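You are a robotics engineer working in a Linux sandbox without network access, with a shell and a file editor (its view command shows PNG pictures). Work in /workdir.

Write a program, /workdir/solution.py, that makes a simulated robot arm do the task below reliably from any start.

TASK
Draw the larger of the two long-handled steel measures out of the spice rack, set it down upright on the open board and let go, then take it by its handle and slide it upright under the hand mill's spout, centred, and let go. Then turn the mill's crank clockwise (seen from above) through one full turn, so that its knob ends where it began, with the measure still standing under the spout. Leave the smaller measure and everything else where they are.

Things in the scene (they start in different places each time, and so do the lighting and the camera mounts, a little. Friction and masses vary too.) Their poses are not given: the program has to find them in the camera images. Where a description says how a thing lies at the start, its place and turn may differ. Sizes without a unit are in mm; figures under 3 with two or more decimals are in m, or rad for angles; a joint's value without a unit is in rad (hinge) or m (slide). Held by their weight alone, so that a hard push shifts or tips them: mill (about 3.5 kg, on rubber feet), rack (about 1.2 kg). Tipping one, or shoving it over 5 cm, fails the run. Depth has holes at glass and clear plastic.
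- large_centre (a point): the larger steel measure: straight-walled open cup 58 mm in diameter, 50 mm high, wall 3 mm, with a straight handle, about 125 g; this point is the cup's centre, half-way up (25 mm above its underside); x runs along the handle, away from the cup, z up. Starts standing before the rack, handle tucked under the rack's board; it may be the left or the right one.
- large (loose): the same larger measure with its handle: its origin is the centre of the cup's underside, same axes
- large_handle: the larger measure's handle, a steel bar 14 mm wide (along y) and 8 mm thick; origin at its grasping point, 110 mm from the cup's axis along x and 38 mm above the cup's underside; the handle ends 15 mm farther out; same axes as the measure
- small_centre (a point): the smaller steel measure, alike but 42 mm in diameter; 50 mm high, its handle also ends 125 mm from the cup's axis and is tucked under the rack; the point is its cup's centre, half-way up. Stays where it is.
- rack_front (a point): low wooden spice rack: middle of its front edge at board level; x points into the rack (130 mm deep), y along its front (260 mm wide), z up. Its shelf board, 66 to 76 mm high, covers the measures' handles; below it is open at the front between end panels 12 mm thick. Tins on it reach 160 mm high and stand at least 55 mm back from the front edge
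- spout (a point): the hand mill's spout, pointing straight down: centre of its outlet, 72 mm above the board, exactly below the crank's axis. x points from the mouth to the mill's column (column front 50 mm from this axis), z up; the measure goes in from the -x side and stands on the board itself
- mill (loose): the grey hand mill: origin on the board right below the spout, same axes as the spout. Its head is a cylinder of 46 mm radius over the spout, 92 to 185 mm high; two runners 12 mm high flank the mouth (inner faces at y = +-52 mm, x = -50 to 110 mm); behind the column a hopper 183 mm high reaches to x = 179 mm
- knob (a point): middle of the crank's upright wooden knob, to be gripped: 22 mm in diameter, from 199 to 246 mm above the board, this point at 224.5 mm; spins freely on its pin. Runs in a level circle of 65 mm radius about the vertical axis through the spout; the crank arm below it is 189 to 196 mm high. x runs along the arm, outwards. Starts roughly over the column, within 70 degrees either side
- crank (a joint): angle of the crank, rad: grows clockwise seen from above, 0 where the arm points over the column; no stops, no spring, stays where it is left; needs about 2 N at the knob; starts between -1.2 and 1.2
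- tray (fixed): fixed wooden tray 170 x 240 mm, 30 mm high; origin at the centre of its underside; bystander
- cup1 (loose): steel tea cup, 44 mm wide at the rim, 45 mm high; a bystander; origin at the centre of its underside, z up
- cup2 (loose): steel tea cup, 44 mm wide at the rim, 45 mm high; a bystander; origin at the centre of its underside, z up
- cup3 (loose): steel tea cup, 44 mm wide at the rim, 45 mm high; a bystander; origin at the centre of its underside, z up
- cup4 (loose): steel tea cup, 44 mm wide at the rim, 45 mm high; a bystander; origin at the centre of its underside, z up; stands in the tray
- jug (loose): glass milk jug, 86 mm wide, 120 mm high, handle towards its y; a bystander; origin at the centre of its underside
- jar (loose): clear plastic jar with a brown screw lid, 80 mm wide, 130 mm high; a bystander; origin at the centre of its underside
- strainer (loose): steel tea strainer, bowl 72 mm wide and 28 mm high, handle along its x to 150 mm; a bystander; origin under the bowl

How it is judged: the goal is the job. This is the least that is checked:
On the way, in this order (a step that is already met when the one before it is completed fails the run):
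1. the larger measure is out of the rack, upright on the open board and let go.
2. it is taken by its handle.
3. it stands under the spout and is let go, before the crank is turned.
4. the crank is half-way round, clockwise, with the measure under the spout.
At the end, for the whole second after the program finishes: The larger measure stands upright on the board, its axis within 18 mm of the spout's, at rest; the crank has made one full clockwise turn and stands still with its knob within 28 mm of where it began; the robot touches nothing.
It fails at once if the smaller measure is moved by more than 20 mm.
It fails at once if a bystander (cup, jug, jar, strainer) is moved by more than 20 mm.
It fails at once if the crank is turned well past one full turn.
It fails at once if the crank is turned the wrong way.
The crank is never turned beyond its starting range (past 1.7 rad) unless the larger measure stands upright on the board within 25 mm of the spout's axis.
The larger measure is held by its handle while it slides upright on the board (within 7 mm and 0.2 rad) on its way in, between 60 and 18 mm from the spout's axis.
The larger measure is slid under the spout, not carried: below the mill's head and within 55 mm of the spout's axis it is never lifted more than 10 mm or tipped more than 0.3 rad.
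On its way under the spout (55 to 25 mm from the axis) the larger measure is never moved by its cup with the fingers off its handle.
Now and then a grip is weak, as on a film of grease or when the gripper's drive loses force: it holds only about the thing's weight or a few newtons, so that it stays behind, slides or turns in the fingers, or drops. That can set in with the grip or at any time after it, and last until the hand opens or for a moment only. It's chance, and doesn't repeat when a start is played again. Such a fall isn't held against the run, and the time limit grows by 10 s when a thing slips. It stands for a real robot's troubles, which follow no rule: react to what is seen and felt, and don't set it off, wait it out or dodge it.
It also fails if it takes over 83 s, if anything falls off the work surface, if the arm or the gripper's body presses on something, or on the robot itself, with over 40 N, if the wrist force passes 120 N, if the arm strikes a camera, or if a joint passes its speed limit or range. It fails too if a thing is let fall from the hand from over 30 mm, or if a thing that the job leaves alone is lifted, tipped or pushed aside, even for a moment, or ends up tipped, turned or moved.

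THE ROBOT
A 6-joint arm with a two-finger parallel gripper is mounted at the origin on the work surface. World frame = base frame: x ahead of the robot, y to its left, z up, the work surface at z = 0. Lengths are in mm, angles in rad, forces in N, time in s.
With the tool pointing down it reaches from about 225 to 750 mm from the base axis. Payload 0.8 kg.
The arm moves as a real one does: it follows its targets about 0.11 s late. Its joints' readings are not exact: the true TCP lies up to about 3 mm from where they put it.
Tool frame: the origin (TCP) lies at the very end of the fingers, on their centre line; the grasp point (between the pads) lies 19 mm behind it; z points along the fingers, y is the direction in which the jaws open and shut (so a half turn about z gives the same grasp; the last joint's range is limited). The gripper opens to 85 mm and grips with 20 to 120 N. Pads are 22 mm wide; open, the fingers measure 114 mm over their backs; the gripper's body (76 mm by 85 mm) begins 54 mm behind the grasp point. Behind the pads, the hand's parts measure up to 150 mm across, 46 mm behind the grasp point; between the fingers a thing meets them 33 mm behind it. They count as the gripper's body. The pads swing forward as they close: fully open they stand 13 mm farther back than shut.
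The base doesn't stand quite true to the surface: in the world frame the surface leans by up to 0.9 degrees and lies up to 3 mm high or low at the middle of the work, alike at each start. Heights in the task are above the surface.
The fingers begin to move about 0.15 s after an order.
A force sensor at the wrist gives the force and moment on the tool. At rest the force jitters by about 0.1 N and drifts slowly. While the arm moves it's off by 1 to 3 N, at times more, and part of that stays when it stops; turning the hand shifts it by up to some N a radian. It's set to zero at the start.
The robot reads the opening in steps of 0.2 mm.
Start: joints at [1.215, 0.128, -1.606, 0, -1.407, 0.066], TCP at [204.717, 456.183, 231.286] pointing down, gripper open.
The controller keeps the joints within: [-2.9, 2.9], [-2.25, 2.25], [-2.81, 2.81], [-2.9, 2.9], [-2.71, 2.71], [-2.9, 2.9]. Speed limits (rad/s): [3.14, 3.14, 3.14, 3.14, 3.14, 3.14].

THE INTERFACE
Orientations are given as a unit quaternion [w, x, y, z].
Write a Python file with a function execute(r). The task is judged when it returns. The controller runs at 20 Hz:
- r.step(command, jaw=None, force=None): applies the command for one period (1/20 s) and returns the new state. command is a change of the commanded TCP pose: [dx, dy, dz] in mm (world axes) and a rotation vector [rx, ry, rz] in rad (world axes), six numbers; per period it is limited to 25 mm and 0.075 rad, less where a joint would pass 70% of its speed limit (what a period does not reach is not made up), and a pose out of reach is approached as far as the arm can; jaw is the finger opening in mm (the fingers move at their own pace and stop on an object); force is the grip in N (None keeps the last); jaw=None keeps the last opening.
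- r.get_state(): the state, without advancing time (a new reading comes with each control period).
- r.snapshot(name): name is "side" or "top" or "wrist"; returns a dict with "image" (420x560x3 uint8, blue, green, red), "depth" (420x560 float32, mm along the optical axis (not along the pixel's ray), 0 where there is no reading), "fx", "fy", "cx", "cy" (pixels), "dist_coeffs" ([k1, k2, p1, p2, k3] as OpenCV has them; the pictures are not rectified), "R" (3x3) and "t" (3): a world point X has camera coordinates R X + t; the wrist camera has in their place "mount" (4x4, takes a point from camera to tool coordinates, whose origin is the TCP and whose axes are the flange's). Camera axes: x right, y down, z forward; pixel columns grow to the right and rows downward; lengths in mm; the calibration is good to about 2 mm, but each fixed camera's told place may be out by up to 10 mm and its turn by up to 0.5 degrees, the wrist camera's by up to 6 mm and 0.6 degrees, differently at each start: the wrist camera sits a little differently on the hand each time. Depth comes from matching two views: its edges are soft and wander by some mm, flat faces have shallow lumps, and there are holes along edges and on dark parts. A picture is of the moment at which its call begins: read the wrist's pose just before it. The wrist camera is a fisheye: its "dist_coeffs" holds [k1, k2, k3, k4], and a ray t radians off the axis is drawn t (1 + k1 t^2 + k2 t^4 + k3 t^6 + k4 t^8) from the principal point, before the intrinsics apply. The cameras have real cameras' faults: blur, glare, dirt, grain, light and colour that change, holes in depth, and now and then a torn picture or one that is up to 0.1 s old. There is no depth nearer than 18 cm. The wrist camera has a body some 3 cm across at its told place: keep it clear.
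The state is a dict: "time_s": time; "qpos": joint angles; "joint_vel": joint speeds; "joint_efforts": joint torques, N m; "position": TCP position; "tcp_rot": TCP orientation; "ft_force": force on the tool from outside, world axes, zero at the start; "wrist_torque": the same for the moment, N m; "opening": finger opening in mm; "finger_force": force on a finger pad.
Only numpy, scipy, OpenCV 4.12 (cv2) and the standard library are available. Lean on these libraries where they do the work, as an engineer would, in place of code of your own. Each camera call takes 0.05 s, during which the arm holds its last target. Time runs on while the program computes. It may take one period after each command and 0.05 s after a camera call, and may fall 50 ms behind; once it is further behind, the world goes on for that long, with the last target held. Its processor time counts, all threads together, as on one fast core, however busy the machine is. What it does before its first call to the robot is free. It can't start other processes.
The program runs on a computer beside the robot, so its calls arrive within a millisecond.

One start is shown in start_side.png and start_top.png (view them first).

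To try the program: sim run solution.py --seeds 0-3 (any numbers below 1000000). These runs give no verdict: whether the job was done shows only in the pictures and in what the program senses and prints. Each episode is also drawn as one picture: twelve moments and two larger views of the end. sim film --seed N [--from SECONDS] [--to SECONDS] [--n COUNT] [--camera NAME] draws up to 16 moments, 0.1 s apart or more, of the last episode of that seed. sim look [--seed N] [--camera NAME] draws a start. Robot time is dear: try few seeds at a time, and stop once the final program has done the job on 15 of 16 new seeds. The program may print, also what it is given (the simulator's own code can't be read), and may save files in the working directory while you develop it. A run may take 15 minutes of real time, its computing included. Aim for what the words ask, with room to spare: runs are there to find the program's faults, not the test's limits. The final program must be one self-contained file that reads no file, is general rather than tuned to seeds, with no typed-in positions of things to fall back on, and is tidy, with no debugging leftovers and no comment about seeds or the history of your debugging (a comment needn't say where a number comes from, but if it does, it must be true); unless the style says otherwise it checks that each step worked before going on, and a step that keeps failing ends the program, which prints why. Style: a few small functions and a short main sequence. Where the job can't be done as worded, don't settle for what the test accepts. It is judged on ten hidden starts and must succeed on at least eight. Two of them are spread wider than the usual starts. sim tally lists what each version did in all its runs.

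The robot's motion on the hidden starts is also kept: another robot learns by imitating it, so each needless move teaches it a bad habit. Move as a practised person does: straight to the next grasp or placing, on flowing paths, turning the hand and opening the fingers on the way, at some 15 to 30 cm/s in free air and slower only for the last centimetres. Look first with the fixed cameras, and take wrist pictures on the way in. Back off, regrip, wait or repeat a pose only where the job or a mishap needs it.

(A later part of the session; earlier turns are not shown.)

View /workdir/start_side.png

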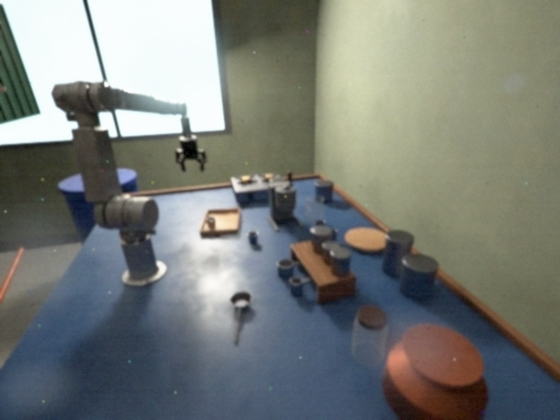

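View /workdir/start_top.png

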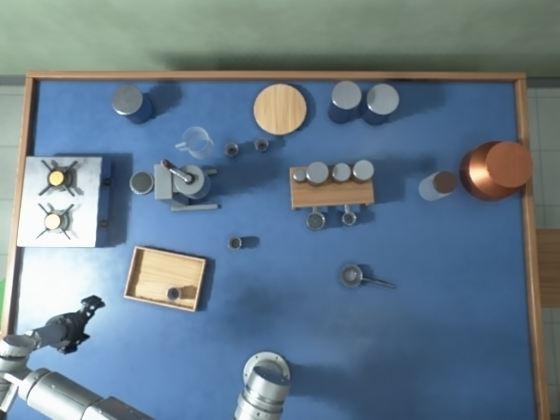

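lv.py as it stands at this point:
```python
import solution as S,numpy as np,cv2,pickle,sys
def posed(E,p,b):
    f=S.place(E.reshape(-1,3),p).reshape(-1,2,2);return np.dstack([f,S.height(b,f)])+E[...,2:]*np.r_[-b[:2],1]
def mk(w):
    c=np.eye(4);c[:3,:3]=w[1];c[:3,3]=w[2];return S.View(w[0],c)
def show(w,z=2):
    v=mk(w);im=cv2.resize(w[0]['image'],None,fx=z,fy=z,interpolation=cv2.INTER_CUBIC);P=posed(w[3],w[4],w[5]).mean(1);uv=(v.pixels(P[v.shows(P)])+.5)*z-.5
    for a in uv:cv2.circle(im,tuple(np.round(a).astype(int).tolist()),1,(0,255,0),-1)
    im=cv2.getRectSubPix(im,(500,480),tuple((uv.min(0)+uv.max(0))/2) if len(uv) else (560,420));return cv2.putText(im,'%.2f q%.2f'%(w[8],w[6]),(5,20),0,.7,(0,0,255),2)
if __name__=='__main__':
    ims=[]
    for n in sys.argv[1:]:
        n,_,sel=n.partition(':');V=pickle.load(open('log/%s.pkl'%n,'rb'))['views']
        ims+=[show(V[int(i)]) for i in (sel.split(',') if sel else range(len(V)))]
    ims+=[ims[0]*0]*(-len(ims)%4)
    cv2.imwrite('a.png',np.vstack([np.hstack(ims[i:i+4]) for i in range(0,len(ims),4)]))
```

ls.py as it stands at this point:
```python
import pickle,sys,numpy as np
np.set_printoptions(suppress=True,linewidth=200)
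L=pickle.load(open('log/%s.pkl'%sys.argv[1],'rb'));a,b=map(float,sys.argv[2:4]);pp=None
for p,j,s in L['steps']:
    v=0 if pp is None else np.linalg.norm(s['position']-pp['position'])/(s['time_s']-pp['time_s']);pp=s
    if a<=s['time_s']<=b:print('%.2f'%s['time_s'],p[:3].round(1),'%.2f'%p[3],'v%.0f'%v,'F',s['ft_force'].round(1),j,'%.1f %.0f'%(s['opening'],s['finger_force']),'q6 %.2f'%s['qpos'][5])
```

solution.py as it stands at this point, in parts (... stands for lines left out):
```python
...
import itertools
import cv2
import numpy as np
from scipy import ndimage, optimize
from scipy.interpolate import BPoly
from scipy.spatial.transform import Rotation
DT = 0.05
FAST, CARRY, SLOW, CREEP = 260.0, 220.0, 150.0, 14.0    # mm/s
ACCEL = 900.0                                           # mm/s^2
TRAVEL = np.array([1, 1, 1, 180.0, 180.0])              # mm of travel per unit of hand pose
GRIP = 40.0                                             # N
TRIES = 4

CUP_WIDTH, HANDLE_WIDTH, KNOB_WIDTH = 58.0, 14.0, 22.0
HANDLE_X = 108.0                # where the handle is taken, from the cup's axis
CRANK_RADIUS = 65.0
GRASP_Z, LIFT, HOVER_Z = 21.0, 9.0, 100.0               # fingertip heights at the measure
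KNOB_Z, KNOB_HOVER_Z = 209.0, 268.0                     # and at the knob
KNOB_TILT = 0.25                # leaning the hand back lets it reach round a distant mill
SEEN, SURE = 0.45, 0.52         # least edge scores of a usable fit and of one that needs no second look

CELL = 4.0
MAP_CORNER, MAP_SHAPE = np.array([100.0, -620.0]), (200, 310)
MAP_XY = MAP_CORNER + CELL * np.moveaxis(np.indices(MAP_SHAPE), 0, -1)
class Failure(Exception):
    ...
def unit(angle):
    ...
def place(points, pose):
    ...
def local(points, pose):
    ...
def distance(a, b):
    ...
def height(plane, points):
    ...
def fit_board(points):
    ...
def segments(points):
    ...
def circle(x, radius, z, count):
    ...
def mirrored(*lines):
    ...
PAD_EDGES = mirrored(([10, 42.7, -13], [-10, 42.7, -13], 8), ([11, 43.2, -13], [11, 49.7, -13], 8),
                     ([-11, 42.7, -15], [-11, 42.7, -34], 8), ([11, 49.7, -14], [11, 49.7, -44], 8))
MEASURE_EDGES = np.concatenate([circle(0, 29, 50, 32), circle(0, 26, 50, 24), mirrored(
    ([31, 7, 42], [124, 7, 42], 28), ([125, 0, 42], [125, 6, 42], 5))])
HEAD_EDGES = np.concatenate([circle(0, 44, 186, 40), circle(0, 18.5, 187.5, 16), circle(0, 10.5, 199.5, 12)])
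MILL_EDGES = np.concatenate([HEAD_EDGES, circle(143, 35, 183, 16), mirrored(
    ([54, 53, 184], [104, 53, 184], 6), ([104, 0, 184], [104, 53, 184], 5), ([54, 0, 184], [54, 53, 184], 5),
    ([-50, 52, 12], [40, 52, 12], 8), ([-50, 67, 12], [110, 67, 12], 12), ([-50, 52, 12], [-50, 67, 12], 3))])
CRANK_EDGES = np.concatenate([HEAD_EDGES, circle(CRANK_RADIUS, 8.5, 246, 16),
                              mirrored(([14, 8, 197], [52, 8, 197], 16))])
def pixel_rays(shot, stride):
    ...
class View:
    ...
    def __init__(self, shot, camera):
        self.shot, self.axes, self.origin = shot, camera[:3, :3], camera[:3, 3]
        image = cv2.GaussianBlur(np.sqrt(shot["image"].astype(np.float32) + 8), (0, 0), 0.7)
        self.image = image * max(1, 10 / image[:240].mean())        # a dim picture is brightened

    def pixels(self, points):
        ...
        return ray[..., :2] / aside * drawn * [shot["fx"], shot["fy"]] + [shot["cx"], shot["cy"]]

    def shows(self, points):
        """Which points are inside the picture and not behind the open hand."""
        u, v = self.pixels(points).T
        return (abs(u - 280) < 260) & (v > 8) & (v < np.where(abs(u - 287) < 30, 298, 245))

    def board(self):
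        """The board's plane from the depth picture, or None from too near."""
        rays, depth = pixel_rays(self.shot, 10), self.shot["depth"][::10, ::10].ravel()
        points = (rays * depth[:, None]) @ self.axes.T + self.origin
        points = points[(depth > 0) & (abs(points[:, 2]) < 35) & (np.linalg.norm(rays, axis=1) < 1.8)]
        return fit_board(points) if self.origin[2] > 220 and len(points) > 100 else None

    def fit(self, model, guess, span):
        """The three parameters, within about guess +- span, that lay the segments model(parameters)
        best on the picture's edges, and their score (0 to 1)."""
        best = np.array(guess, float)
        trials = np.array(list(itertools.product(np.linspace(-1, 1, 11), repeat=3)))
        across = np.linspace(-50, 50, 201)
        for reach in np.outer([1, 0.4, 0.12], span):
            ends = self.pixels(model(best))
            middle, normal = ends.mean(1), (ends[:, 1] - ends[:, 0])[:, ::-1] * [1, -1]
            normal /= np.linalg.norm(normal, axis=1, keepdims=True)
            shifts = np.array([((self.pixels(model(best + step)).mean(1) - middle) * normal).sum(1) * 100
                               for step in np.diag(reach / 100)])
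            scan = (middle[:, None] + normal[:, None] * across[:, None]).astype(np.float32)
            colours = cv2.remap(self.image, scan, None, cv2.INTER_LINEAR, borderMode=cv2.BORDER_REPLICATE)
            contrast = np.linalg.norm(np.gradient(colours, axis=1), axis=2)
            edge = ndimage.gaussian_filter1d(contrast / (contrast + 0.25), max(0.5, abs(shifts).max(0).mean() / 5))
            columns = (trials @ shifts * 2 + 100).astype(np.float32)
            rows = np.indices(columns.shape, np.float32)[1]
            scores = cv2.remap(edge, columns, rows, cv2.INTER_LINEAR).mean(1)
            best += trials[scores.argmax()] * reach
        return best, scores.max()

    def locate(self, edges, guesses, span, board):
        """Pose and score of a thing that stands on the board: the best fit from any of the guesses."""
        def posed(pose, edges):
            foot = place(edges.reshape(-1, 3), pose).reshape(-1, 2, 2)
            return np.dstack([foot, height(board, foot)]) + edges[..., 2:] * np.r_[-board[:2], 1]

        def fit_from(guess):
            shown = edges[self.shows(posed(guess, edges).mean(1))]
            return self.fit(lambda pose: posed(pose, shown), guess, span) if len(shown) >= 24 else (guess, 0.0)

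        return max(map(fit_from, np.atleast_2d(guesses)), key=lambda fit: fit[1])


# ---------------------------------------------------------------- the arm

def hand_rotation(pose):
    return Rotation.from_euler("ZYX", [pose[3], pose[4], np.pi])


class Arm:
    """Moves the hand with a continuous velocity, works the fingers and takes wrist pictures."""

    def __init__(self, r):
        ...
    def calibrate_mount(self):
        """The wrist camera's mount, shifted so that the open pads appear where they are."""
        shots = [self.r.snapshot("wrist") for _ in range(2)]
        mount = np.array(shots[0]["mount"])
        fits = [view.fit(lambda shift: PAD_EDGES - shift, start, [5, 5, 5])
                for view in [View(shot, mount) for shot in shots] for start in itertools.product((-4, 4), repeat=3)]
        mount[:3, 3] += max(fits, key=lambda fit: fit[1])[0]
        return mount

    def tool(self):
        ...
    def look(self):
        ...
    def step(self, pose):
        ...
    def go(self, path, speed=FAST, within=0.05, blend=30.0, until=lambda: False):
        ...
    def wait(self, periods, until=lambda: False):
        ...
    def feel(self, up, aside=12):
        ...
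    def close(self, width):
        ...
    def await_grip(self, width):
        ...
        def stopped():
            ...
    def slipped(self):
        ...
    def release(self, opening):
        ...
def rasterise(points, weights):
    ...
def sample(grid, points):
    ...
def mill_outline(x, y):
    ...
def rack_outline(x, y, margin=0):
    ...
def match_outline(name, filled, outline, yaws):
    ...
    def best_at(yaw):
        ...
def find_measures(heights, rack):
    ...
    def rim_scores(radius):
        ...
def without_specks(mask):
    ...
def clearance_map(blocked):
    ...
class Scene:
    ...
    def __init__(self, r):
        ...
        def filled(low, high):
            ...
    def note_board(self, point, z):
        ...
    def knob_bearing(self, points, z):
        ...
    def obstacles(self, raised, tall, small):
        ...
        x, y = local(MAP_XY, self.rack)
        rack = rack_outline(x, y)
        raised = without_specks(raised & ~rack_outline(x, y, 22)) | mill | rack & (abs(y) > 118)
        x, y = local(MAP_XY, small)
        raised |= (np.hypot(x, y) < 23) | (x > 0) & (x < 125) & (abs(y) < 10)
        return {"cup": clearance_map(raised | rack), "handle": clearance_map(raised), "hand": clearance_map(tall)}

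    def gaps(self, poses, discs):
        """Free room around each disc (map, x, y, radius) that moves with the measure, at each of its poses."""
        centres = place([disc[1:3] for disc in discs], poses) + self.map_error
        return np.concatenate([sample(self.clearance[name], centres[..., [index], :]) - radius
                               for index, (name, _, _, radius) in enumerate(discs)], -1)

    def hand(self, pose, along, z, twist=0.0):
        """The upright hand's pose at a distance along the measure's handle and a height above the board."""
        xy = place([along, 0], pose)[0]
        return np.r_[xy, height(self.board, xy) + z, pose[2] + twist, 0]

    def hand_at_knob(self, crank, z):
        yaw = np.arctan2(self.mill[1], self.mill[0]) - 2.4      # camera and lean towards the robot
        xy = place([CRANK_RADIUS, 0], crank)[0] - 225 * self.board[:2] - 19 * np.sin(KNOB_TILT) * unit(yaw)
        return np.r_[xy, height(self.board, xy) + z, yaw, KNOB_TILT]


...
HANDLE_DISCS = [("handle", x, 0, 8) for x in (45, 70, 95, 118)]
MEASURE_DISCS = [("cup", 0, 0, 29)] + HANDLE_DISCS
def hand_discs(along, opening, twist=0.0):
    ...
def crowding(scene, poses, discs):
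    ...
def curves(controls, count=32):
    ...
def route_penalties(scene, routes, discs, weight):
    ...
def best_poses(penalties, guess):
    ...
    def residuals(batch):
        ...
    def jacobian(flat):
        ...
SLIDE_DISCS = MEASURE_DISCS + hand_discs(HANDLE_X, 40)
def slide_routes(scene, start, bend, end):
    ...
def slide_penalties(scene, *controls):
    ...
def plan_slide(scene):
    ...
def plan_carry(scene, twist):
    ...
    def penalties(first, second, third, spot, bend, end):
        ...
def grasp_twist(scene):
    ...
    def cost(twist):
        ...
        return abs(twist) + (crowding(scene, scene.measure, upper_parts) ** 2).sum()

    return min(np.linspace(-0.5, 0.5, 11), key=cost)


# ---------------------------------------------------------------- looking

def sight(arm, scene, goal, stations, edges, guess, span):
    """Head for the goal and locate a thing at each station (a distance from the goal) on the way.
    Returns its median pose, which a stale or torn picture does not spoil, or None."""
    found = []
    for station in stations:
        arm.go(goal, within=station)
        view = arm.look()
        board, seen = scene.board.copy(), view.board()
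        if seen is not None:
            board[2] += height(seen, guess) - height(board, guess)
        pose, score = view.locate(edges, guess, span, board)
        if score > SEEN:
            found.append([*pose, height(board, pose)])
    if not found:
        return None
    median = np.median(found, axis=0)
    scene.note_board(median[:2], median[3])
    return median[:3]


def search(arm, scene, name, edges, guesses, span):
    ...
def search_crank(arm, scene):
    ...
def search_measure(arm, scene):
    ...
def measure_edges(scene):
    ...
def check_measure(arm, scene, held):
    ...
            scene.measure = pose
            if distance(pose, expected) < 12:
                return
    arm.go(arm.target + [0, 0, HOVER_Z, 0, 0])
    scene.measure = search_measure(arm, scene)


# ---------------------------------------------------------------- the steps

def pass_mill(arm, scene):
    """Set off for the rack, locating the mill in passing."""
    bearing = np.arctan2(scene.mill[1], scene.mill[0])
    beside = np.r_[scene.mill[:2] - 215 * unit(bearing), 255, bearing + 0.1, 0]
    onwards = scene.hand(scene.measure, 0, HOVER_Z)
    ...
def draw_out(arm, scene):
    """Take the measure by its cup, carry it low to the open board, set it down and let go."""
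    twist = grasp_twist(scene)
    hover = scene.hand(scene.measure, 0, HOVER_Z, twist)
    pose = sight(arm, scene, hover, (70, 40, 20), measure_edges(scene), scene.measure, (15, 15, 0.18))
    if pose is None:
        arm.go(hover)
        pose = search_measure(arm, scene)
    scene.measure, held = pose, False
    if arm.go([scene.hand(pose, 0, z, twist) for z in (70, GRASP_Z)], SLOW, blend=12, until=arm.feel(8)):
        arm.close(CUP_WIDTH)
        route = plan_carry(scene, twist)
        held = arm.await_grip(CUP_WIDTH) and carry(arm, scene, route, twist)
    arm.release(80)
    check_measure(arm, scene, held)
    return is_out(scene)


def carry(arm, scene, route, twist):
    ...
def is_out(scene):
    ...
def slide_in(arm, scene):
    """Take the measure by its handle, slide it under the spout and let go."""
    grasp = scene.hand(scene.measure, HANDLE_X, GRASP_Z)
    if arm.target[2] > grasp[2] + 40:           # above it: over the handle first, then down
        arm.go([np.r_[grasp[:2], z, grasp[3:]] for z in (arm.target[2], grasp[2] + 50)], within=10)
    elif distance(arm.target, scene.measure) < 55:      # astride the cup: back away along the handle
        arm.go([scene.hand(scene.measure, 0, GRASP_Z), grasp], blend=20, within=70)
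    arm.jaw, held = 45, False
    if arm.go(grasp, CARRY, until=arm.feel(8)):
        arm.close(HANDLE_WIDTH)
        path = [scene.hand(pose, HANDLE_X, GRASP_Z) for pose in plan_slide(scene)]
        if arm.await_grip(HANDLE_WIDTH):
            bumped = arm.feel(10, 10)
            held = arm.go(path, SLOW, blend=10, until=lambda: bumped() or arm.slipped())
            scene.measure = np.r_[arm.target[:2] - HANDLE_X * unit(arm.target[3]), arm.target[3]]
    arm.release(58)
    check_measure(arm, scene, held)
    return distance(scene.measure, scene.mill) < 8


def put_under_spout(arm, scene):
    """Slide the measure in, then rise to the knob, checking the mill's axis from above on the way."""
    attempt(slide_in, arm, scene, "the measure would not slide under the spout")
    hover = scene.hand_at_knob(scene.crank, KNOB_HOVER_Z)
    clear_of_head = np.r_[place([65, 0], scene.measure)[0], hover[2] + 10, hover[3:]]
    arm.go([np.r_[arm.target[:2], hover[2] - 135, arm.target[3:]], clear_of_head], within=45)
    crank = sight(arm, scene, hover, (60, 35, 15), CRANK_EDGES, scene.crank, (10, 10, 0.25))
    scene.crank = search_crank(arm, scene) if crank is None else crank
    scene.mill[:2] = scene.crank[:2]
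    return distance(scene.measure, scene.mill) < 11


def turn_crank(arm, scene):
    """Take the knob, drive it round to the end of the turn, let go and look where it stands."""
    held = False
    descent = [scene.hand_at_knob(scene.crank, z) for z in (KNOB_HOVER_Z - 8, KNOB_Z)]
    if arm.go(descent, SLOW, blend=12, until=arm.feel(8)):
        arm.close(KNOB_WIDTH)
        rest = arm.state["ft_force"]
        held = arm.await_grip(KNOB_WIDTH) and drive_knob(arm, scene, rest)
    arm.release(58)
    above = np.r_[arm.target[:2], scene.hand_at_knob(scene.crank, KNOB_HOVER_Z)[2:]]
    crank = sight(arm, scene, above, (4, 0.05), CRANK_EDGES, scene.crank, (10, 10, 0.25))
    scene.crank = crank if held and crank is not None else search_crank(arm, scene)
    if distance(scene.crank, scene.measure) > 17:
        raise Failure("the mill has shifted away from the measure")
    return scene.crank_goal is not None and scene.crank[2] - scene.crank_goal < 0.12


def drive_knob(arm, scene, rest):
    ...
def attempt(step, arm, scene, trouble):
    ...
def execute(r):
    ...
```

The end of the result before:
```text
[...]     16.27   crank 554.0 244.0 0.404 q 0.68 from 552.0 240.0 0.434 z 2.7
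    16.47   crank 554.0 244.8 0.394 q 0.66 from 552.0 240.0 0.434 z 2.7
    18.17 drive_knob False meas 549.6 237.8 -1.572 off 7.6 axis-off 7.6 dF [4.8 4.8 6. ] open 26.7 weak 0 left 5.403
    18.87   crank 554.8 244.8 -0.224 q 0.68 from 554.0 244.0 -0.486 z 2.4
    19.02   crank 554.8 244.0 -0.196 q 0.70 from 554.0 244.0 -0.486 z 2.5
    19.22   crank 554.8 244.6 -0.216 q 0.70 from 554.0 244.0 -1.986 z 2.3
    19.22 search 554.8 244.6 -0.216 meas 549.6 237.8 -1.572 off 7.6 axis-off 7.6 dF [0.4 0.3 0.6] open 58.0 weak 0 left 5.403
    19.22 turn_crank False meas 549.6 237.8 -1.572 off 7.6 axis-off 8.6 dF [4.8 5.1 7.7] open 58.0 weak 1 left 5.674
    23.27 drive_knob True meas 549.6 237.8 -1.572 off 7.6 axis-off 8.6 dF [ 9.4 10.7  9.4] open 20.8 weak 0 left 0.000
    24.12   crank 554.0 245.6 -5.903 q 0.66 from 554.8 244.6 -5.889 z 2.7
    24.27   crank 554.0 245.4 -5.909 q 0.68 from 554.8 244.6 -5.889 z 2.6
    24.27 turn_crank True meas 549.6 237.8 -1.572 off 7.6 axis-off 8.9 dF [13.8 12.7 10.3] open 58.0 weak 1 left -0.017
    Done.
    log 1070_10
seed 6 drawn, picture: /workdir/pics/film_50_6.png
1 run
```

```bash
cd /workdir; python3 lv.py 31640_9:6,10,11,12 1070_10:6,7,8,11; python3 ls.py 31640_9 13.4 15.2 | awk 'NR%2';  python3 ls.py 31640_9 5.1 6.4
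```

View /workdir/a.png

```text
13.41 [544.1  31.1  20.8] -1.88 v58 F [ 0.9 -3.3  0.1] 2.0 45.0 0 q6 2.00
13.51 [544.1  31.1  20.8] -1.88 v8 F [ 1.2 -3.1 -0.1] 2.0 45.0 0 q6 2.00
13.61 [544.1  31.1  20.8] -1.88 v1 F [ 1.3 -2.8 -0.2] 2.0 31.8 0 q6 2.00
13.71 [544.1  31.1  20.8] -1.88 v0 F [ 1.2 -2.9 -0.2] 2.0 16.6 0 q6 2.00
13.81 [544.1  31.1  20.8] -1.88 v1 F [ 1.4 -2.8  0.3] 2.0 13.1 41 q6 2.00
13.91 [545.2  37.7  20.9] -1.87 v8 F [ 1.3 -4.2  0.8] 2.0 13.1 41 q6 2.00
14.01 [547.7  51.6  20.9] -1.86 v84 F [ 1.2 -4.   0.1] 2.0 13.1 41 q6 2.00
14.11 [550.6  66.1  21. ] -1.85 v145 F [ 0.4 -3.2 -0.3] 2.0 13.1 41 q6 2.02
14.21 [553.7  80.6  21.1] -1.84 v155 F [ 1.3 -2.9  0.3] 2.0 13.1 41 q6 2.03
14.31 [557.1  95.1  21.2] -1.82 v151 F [ 1.6 -3.   0.2] 2.0 13.1 41 q6 2.04
14.41 [560.6 109.5  21.2] -1.81 v148 F [ 1.9 -3.6  0.6] 2.0 13.1 41 q6 2.05
14.51 [564.3 123.8  21.3] -1.80 v147 F [ 1.3 -3.3  0.3] 24 13.1 41 q6 2.06
14.61 [568.2 138.1  21.3] -1.78 v147 F [ 1.5 -3.5  0.6] 24 13.1 41 q6 2.07
14.71 [570.1 144.8  21.4] -1.78 v143 F [ 1.9 -1.8  0.4] 58 23.7 0 q6 2.08
14.81 [570.1 144.8  21.4] -1.78 v43 F [ 1.3 -2.7 -0. ] 58 24.0 0 q6 2.08
14.91 [570.1 144.8  21.4] -1.78 v2 F [ 1.3 -2.7  0.2] 58 37.3 0 q6 2.08
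15.01 [570.1 144.8  21.4] -1.78 v0 F [ 1.2 -2.8  0.4] 58 52.1 0 q6 2.08
15.11 [570.1 144.8  28.1] -1.78 v11 F [ 1.2 -2.8 -0.6] 58 58.0 0 q6 2.08
5.12 [ 555.1 -143.7   19.3] -0.21 v12 F [ 6.9 -1.7  3.5] 46.0 57.8 43 q6 0.01
5.17 [ 555.1 -143.7   19.3] -0.21 v3 F [ 1.8 -0.7 -0.3] 46.0 57.8 43 q6 0.01
5.22 [ 555.1 -143.7   21.6] -0.21 v0 F [ 1.9 -0.7  0.1] 46.0 57.8 43 q6 0.01
5.27 [ 555.1 -143.7   24.6] -0.21 v4 F [ 1.9 -0.6 -1.9] 46.0 57.8 43 q6 0.01
5.32 [ 553.  -143.1   27.3] -0.21 v26 F [ 2.  -0.6 -2.4] 46.0 57.8 43 q6 0.01
5.37 [ 548.9 -141.9   29.5] -0.22 v51 F [ 2.4 -0.8 -2.1] 46.0 57.8 43 q6 0.01
5.42 [ 542.9 -140.1   30.9] -0.23 v68 F [ 3.3 -0.9 -1.6] 46.0 57.8 43 q6 0.02
5.47 [ 535.  -137.8   31.3] -0.24 v94 F [ 3.1 -0.8 -1.8] 66 57.8 43 q6 0.02
5.52 [ 525.5 -135.    30.1] -0.25 v130 F [ 2.5 -0.9 -1.1] 66 57.8 43 q6 0.03
5.57 [ 515.3 -131.9   29.4] -0.27 v158 F [ 3.3 -1.5 -1.5] 66 57.8 43 q6 0.05
5.62 [ 505.2 -128.6   29.3] -0.28 v189 F [ 2.8 -1.1 -0.5] 66 63.5 0 q6 0.06
5.67 [ 505.2 -128.6   27.5] -0.28 v204 F [ 1.1 -1.1 -0.4] 66 65.9 0 q6 0.08
5.72 [ 505.2 -128.6   25.8] -0.28 v155 F [0.5 0.2 0.5] 66 66.0 0 q6 0.09
5.77 [ 505.2 -128.6   24. ] -0.28 v67 F [ 1.  -0.5  0.4] 66 66.0 0 q6 0.09
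5.82 [ 505.2 -128.6   22.7] -0.28 v27 F [ 1.7 -1.3  0.8] 66 66.0 0 q6 0.10
5.87 [ 505.2 -128.6   22. ] -0.28 v31 F [ 2.2 -1.1  0.6] 46.0 66.0 0 q6 0.10
5.92 [ 505.2 -128.6   21.3] -0.28 v31 F [ 1.9 -0.9  0.3] 46.0 66.0 0 q6 0.10
5.97 [ 505.2 -128.6   20.6] -0.28 v27 F [ 1.7 -1.   0.2] 46.0 66.0 0 q6 0.10
6.02 [ 505.2 -128.6   19.9] -0.28 v23 F [ 2.  -0.7 -0.2] 46.0 60.1 0 q6 0.10
6.07 [ 505.2 -128.6   19.2] -0.28 v8 F [ 3.  -1.3 18.5] 46.0 54.4 38 q6 0.10
6.12 [ 505.2 -128.6   21.6] -0.28 v5 F [-0.8 -0.6 12.3] 46.0 54.4 38 q6 0.10
6.17 [ 505.2 -128.6   21.6] -0.28 v1 F [-0.4 -0.9  8.9] 80 54.4 39 q6 0.10
6.22 [ 505.2 -128.6   21.6] -0.28 v1 F [ 0.9 -1.3  4.2] 80 54.4 39 q6 0.10
6.27 [ 505.2 -128.6   21.6] -0.28 v1 F [ 1.5 -1.4  3.8] 80 54.3 39 q6 0.10
6.32 [ 505.2 -128.6   21.6] -0.28 v10 F [ 2.  -0.9  0.5] 80 60.1 0 q6 0.10
6.37 [ 505.2 -128.6   21.6] -0.28 v10 F [ 2.1 -0.7 -0.1] 80 67.4 0 q6 0.10
```

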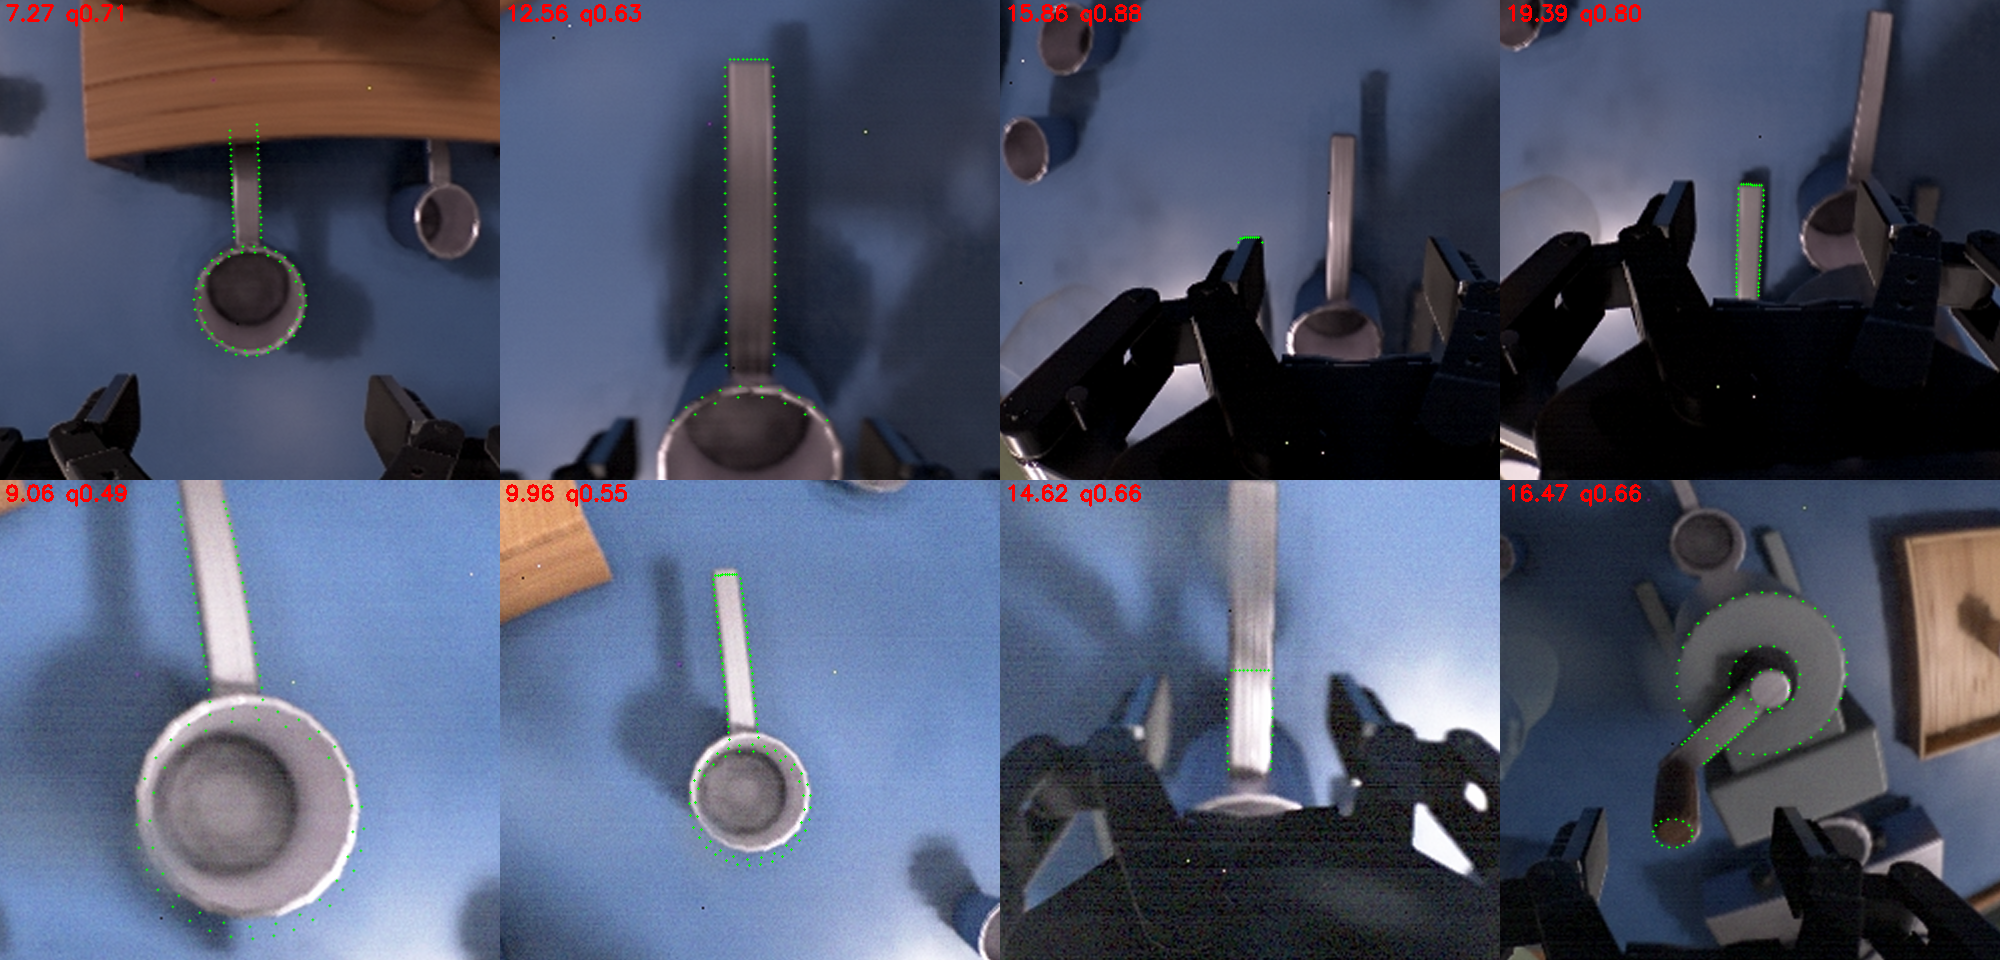

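```bash
cd /workdir; python3 - <<'E'
s=open('solution.py').read()
def rep(a,b):
    global s
    assert a in s,a
    s=s.replace(a,b)
rep('''best on the picture's edges, and their score (0 to 1)."""''','''best on the picture's edges, and each segment's score (0 to 1)."""''')
rep('''            scores = cv2.remap(edge, columns, rows, cv2.INTER_LINEAR).mean(1)
            best += trials[scores.argmax()] * reach
        return best, scores.max()
''','''            scores = cv2.remap(edge, columns, rows, cv2.INTER_LINEAR)
            winner = scores.sum(1).argmax()
            best += trials[winner] * reach
        return best, scores[winner]
''')
rep("max(fits, key=lambda fit: fit[1])[0]","max(fits, key=lambda fit: fit[1].sum())[0]")
a=s.index('\n    def locate(');b=s.index('\n\n# ---------------------------------------------------------------- the arm')
s=s[:a]+s[b:]
rep('''    def board(self):''','''    def sees_past(self, points):
        """Which points hang in empty space, going by the depth picture."""
        cols, rows = np.clip(self.pixels(points), 0, [559, 419]).astype(int).T
        return self.nearest[rows, cols] > (points - self.origin) @ self.axes[:, 2] + 24

    def board(self):''')
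rep('''# a dim picture is brightened
''','''# a dim picture is brightened
        self.nearest = cv2.erode(shot["depth"], np.ones((7, 7)))
''')
rep('''    def gaps(self''','''    def covers(self, points):
        """Which points lie under the shelf or the mill's head."""
        return (points[:, 2] < 66) & (rack_outline(*local(points, self.rack)) | (distance(points, self.mill) < 40))

    def gaps(self''')
a=s.index('def sight(');b=s.index('# ---------------------------------------------------------------- the steps')
s=s[:a]+'''def locate(view, scene, edges, guesses, span):
    """Fit a thing that stands on the board from each guess, and keep the fit with the most evidence.
    Returns its pose, its mean edge score and the board's height under it."""
    guesses = np.atleast_2d(guesses)
    board, seen = scene.board.copy(), view.board()
    if seen is not None:
        board[2] += height(seen, guesses[0]) - height(board, guesses[0])

    def posed(pose, edges):
        foot = place(edges.reshape(-1, 3), pose).reshape(-1, 2, 2)
        return np.dstack([foot, height(board, foot)]) + edges[..., 2:] * np.r_[-board[:2], 1]

    def fit_from(guess):
        middles = posed(guess, edges).mean(1)
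        shown = edges[view.shows(middles) & ~scene.covers(middles)]
        if len(shown) < 36:
            return guess, np.zeros(len(edges))
        pose, scores = view.fit(lambda pose: posed(pose, shown), guess, span)
        return pose, scores * ~view.sees_past(posed(pose, shown).mean(1))

    pose, scores = max(map(fit_from, guesses), key=lambda fit: (fit[1] - 0.35).sum())
    return pose, scores.mean(), height(board, pose)


def sight(arm, scene, goal, stations, edges, guess, span):
    """Head for the goal and locate a thing at each station (a distance from the goal) on the way.
    Returns its median pose, which a stale or torn picture does not spoil, or None."""
    found = []
    for station in stations:
        arm.go(goal, within=station)
        pose, score, level = locate(arm.look(), scene, edges, guess, span)
        if score > SEEN:
            found.append([*pose, level])
    if not found:
        return None
    median = np.median(found, axis=0)
    scene.note_board(median[:2], median[3])
    return median[:3]


def search(arm, scene, name, edges, guesses):
    """Locate a thing that has strayed, from a standstill."""
    arm.wait(3)
    for _ in range(TRIES):
        view, span = arm.look(), (12, 12, 0.22)
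        pose, score, _ = locate(view, scene, edges, locate(view, scene, edges, guesses, span)[0], span)
        if score > SEEN:
            return pose
    raise Failure(f"lost sight of the {name}")


def search_crank(arm, scene):
    return search(arm, scene, "crank", CRANK_EDGES, scene.crank + np.outer(np.linspace(-1.5, 1.5, 11), [0, 0, 1]))


def search_measure(arm, scene):
    offsets = itertools.product((-22, 0, 22, 44, 66), (-44, -22, 0, 22, 44), (-0.4, 0, 0.4))
    guesses = [np.r_[place([x, y], scene.measure)[0], scene.measure[2] + turn] for x, y, turn in offsets]
    return search(arm, scene, "measure", MEASURE_EDGES, guesses)


def check_measure(arm, scene, held, slips):
    """Find where the measure stands after letting go. If it was held throughout, one picture tries the
    slips that cannot be felt (distance stayed behind, turn); failing that, it is sought from above."""
    if held:
        along, yaw = distance(arm.target, scene.measure), scene.measure[2]
        guesses = [np.r_[arm.target[:2] + (behind - along) * unit(yaw + turn), yaw + turn] for behind, turn in slips]
        pose, score, _ = locate(arm.look(), scene, MEASURE_EDGES, guesses, (12, 10, 0.15))
        if score > SURE:
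            scene.measure = pose
            return
    arm.go(scene.raised(arm.target, LOOK_Z))
    scene.measure = search_measure(arm, scene)


'''+s[b:]
rep('''    def hand_at_knob''','''    def raised(self, hand, z):
        """The hand's pose moved straight up or down to a height above the board."""
        return np.r_[hand[:2], height(self.board, hand) + z, hand[3:]]

    def hand_at_knob''')
rep("GRASP_Z, LIFT, HOVER_Z = 21.0, 9.0, 100.0               # fingertip heights at the measure","LIFT = 9.0                      # of the measure while it is carried\nGRASP_Z, HOVER_Z, LOOK_Z = 21.0, 100.0, 150.0           # fingertip heights at the measure")
rep("measure_edges(scene), scene.measure, (15","MEASURE_EDGES, scene.measure, (15")
rep('''    arm.release(80)
    check_measure(arm, scene, held)''','''    arm.release(80)
    check_measure(arm, scene, held, [(0, 0), (0, -0.28), (0, 0.28)])''')
rep('''    arm.release(58)
    check_measure(arm, scene, held)''','''    arm.release(58)
    arm.go(scene.raised(arm.target, LOOK_Z), within=35)
    check_measure(arm, scene, held, [(behind, 0) for behind in (0, 22, 44, 66)])''')
rep("arm.go([np.r_[arm.target[:2], hover[2] - 135, arm.target[3:]], clear_of_head], within=45)","arm.go(clear_of_head, within=45)")
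rep("above = np.r_[arm.target[:2], scene.hand_at_knob(scene.crank, KNOB_HOVER_Z)[2:]]","above = scene.raised(arm.target, KNOB_HOVER_Z)")
open('solution.py','w').write(s)
p=open('patch.py').read()
a=p.index('_lo=View');b=p.index('def _wrap')
p=p[:a]+'''_lo=locate
def locate(s,sc,e,g,sp):
    p,q,z=_lo(s,sc,e,g,sp);name={len(MILL_EDGES):'mill',len(CRANK_EDGES):'crank'}.get(len(e),'meas');b=sc.board.copy();b[2]+=z-height(b,p)
    _ev(' ',name,_f(p),'q %.2f'%q,'from',_f(np.atleast_2d(g)[0]),'z %.1f'%z)
    _L['views'].append((s.shot,s.axes,s.origin,e,p,b,q,g,_A[0].state['time_s'],sc.mill.copy(),sc.rack.copy()));return p,q,z
'''+p[b:]
open('patch.py','w').write(p)
E
(cat solution.py patch.py inj.py; echo "_inj('slide_in',14,24,8,False);_inj('drive_knob',22,50,10,False)") > devA.py
(cat solution.py patch.py inj.py; echo "_inj('carry',36,62,3,False);_inj('slide_in',10,17,7,True);_inj('drive_knob',40,40,6,False)") > devB.py
sim run devA.py --seeds 5; sim run devB.py --seeds 6
```

```text
seed 5: ran (25.79 s, 0.84 s of it while the program computed)
  peaks (forces smoothed over 0.04 s; joint_speed as a share of its limit): {'wrist_N': 8.35, 'joint_speed': 0.38}
  printed:
    2.09   mill 595.0 264.4 1.347 q 0.56 from 596.0 264.0 1.400 z 1.3
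    2.29   mill 595.1 264.0 1.355 q 0.55 from 596.0 264.0 1.400 z 1.1
    2.49   mill 596.0 264.0 1.364 q 0.52 from 596.0 264.0 1.400 z 0.9
    3.59   meas 555.5 -146.6 -0.099 q 0.63 from 554.7 -147.1 -0.200 z -1.7
    3.79   meas 555.9 -146.4 -0.135 q 0.64 from 554.7 -147.1 -0.200 z -1.7
    3.94   meas 555.5 -143.8 -0.209 q 0.68 from 554.7 -147.1 -0.200 z -1.8
    8.36 carry True meas 576.6 132.1 -1.899 off 133.2 axis-off 133.2 dF [ 3.3  3.6 11. ] open 57.6 weak 0 
    8.66   meas 577.3 132.6 -1.959 q 0.66 from 576.6 132.1 -1.899 z 0.3
    8.66 draw_out True meas 577.3 132.6 -1.959 off 132.6 axis-off 132.6 dF [ 7.5  4.9 11. ] open 77.3 weak 1 
    12.11   meas 591.1 232.6 -1.845 q 0.75 from 554.5 279.7 -2.201 z -0.1
    12.11   meas 591.1 232.6 -1.845 q 0.75 from 591.1 232.6 -1.845 z 0.1
    12.11 search 591.1 232.6 -1.845 meas 592.3 248.3 -1.801 off 16.0 axis-off 16.0 dF [0.5 0.2 0.7] open 58.0 weak 0 
    12.11 slide_in False meas 591.1 232.6 -1.845 off 31.7 axis-off 31.7 dF [1.6 3.4 2.4] open 58.0 weak 0 
    15.39   meas 596.1 264.8 -1.785 q 0.71 from 595.1 264.0 -1.773 z 0.2
    15.39 slide_in True meas 596.1 264.8 -1.785 off 1.2 axis-off 1.2 dF [1.9 2.6 3.1] open 58.0 weak 0 
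    16.34   crank 593.9 267.2 2.469 q 0.69 from 595.1 264.0 2.399 z 0.4
    16.54   crank 593.1 267.2 2.449 q 0.70 from 595.1 264.0 2.399 z 0.7
    16.69   crank 592.3 267.8 2.443 q 0.70 from 595.1 264.0 2.399 z 0.7
    19.09 drive_knob False meas 596.1 264.8 -1.785 off 3.8 axis-off 3.8 dF [3.6 4.5 5.9] open 26.9 weak 1 left 3.793
    19.74   crank 593.9 269.2 0.197 q 0.65 from 593.1 267.2 -0.041 z 0.4
    19.89   crank 593.9 269.2 0.189 q 0.69 from 593.1 267.2 -0.041 z 0.6
    20.09   crank 594.1 269.6 0.196 q 0.70 from 593.1 267.2 -1.541 z 0.5
    20.09   crank 594.1 269.6 0.196 q 0.70 from 594.1 269.6 0.196 z 0.5
    20.09 search 594.1 269.6 0.196 meas 596.1 264.8 -1.785 off 3.8 axis-off 3.8 dF [0.1 0.5 0.4] open 58.0 weak 0 left 3.793
    20.09 turn_crank False meas 596.1 264.8 -1.785 off 3.8 axis-off 5.2 dF [9.9 4.5 6.2] open 58.0 weak 3 left 4.031
    23.44 drive_knob True meas 596.1 264.8 -1.785 off 3.8 axis-off 5.2 dF [ 9.2 10.7  7.7] open 20.8 weak 0 left 0.000
    24.29   crank 591.6 268.3 -3.853 q 0.71 from 594.1 269.6 -3.835 z 0.7
    24.44   crank 591.3 268.4 -3.849 q 0.73 from 594.1 269.6 -3.835 z 0.8
    24.44 turn_crank True meas 596.1 264.8 -1.785 off 3.8 axis-off 5.8 dF [ 9.2 10.7  9.5] open 58.0 weak 1 left -0.016
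    Done.
    log 2959_11
seed 5 drawn, picture: /workdir/pics/film_51_5.png
1 run
seed 6: ran (28.13 s, 1.08 s of it while the program computed)
  peaks (forces smoothed over 0.04 s; joint_speed as a share of its limit): {'wrist_N': 25.68, 'joint_speed': 0.4}
  printed:
    2.06   mill 550.6 241.4 1.576 q 0.56 from 552.0 240.0 1.600 z 2.8
    2.31   mill 552.0 241.4 1.580 q 0.58 from 552.0 240.0 1.600 z 2.4
    2.51   mill 552.4 240.9 1.585 q 0.60 from 552.0 240.0 1.600 z 2.5
    3.71   meas 530.2 -196.4 0.025 q 0.63 from 529.9 -202.9 0.090 z -0.7
    3.86   meas 529.5 -194.4 -0.048 q 0.72 from 529.9 -202.9 0.090 z -0.6
    4.06   meas 529.9 -194.4 -0.057 q 0.70 from 529.9 -202.9 0.090 z -0.7
    7.56 carry False meas 506.7 21.4 -1.703 off 224.6 axis-off 224.6 dF [12.2  4.4 29.4] open 54.1 weak 1 
    8.86   meas 504.3 6.8 -1.615 q 0.74 from 466.0 49.1 -2.103 z 1.3
    8.86   meas 504.3 6.8 -1.615 q 0.74 from 504.3 6.8 -1.615 z 1.5
    8.86 search 504.3 6.8 -1.615 meas 506.7 21.4 -1.703 off 224.6 axis-off 224.6 dF [0.2 0.2 1.5] open 80.0 weak 0 
    8.86 draw_out True meas 504.3 6.8 -1.615 off 239.4 axis-off 239.4 dF [12.2  8.5 29.4] open 80.0 weak 2 
    14.33   meas 548.3 190.4 -1.570 q 0.69 from 552.0 241.4 -1.601 z 2.1
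    14.33 slide_in False meas 548.3 190.4 -1.570 off 51.1 axis-off 51.1 dF [3.1 2.9 3.4] open 58.0 weak 14 
    17.53   meas 551.4 242.6 -1.570 q 0.79 from 552.0 241.4 -1.570 z 2.3
    17.53 slide_in True meas 551.4 242.6 -1.570 off 1.3 axis-off 1.3 dF [2.1 3.3 3.5] open 58.0 weak 0 
    18.58   crank 553.7 243.7 0.404 q 0.63 from 552.0 241.4 0.434 z 2.7
    18.73   crank 554.0 244.2 0.408 q 0.68 from 552.0 241.4 0.434 z 2.7
    18.88   crank 554.0 244.6 0.404 q 0.67 from 552.0 241.4 0.434 z 2.6
    22.18 drive_knob False meas 551.4 242.6 -1.570 off 3.0 axis-off 3.0 dF [ 9.6 12.3  8.7] open 26.7 weak 0 left 1.723
    22.88   crank 552.0 245.4 -4.406 q 0.44 from 554.0 244.2 -4.156 z 3.4
    23.03   crank 552.2 245.0 -4.496 q 0.43 from 554.0 244.2 -4.156 z 3.3
    23.23   crank 552.3 244.8 -3.816 q 0.56 from 554.0 244.2 -5.656 z 3.2
    23.23   crank 552.3 244.8 -3.821 q 0.56 from 552.3 244.8 -3.816 z 3.2
    23.23 search 552.3 244.8 -3.821 meas 551.4 242.6 -1.570 off 3.0 axis-off 3.0 dF [0.2 0.2 0.4] open 58.0 weak 0 left 1.723
    23.23 turn_crank False meas 551.4 242.6 -1.570 off 3.0 axis-off 2.3 dF [ 9.6 12.3  8.7] open 58.0 weak 1 left 2.058
    25.78 drive_knob True meas 551.4 242.6 -1.570 off 3.0 axis-off 2.3 dF [6.1 7.3 8.1] open 20.8 weak 0 left 0.000
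    26.63   crank 553.8 245.6 -5.905 q 0.66 from 552.3 244.8 -5.879 z 2.5
    26.78   crank 553.8 245.6 -5.905 q 0.69 from 552.3 244.8 -5.879 z 2.6
    26.78 turn_crank True meas 551.4 242.6 -1.570 off 3.0 axis-off 3.8 dF [6.1 7.3 8.7] open 58.0 weak 1 left -0.026
    Done.
    log 4453_12
seed 6 drawn, picture: /workdir/pics/film_52_6.png
1 run
```

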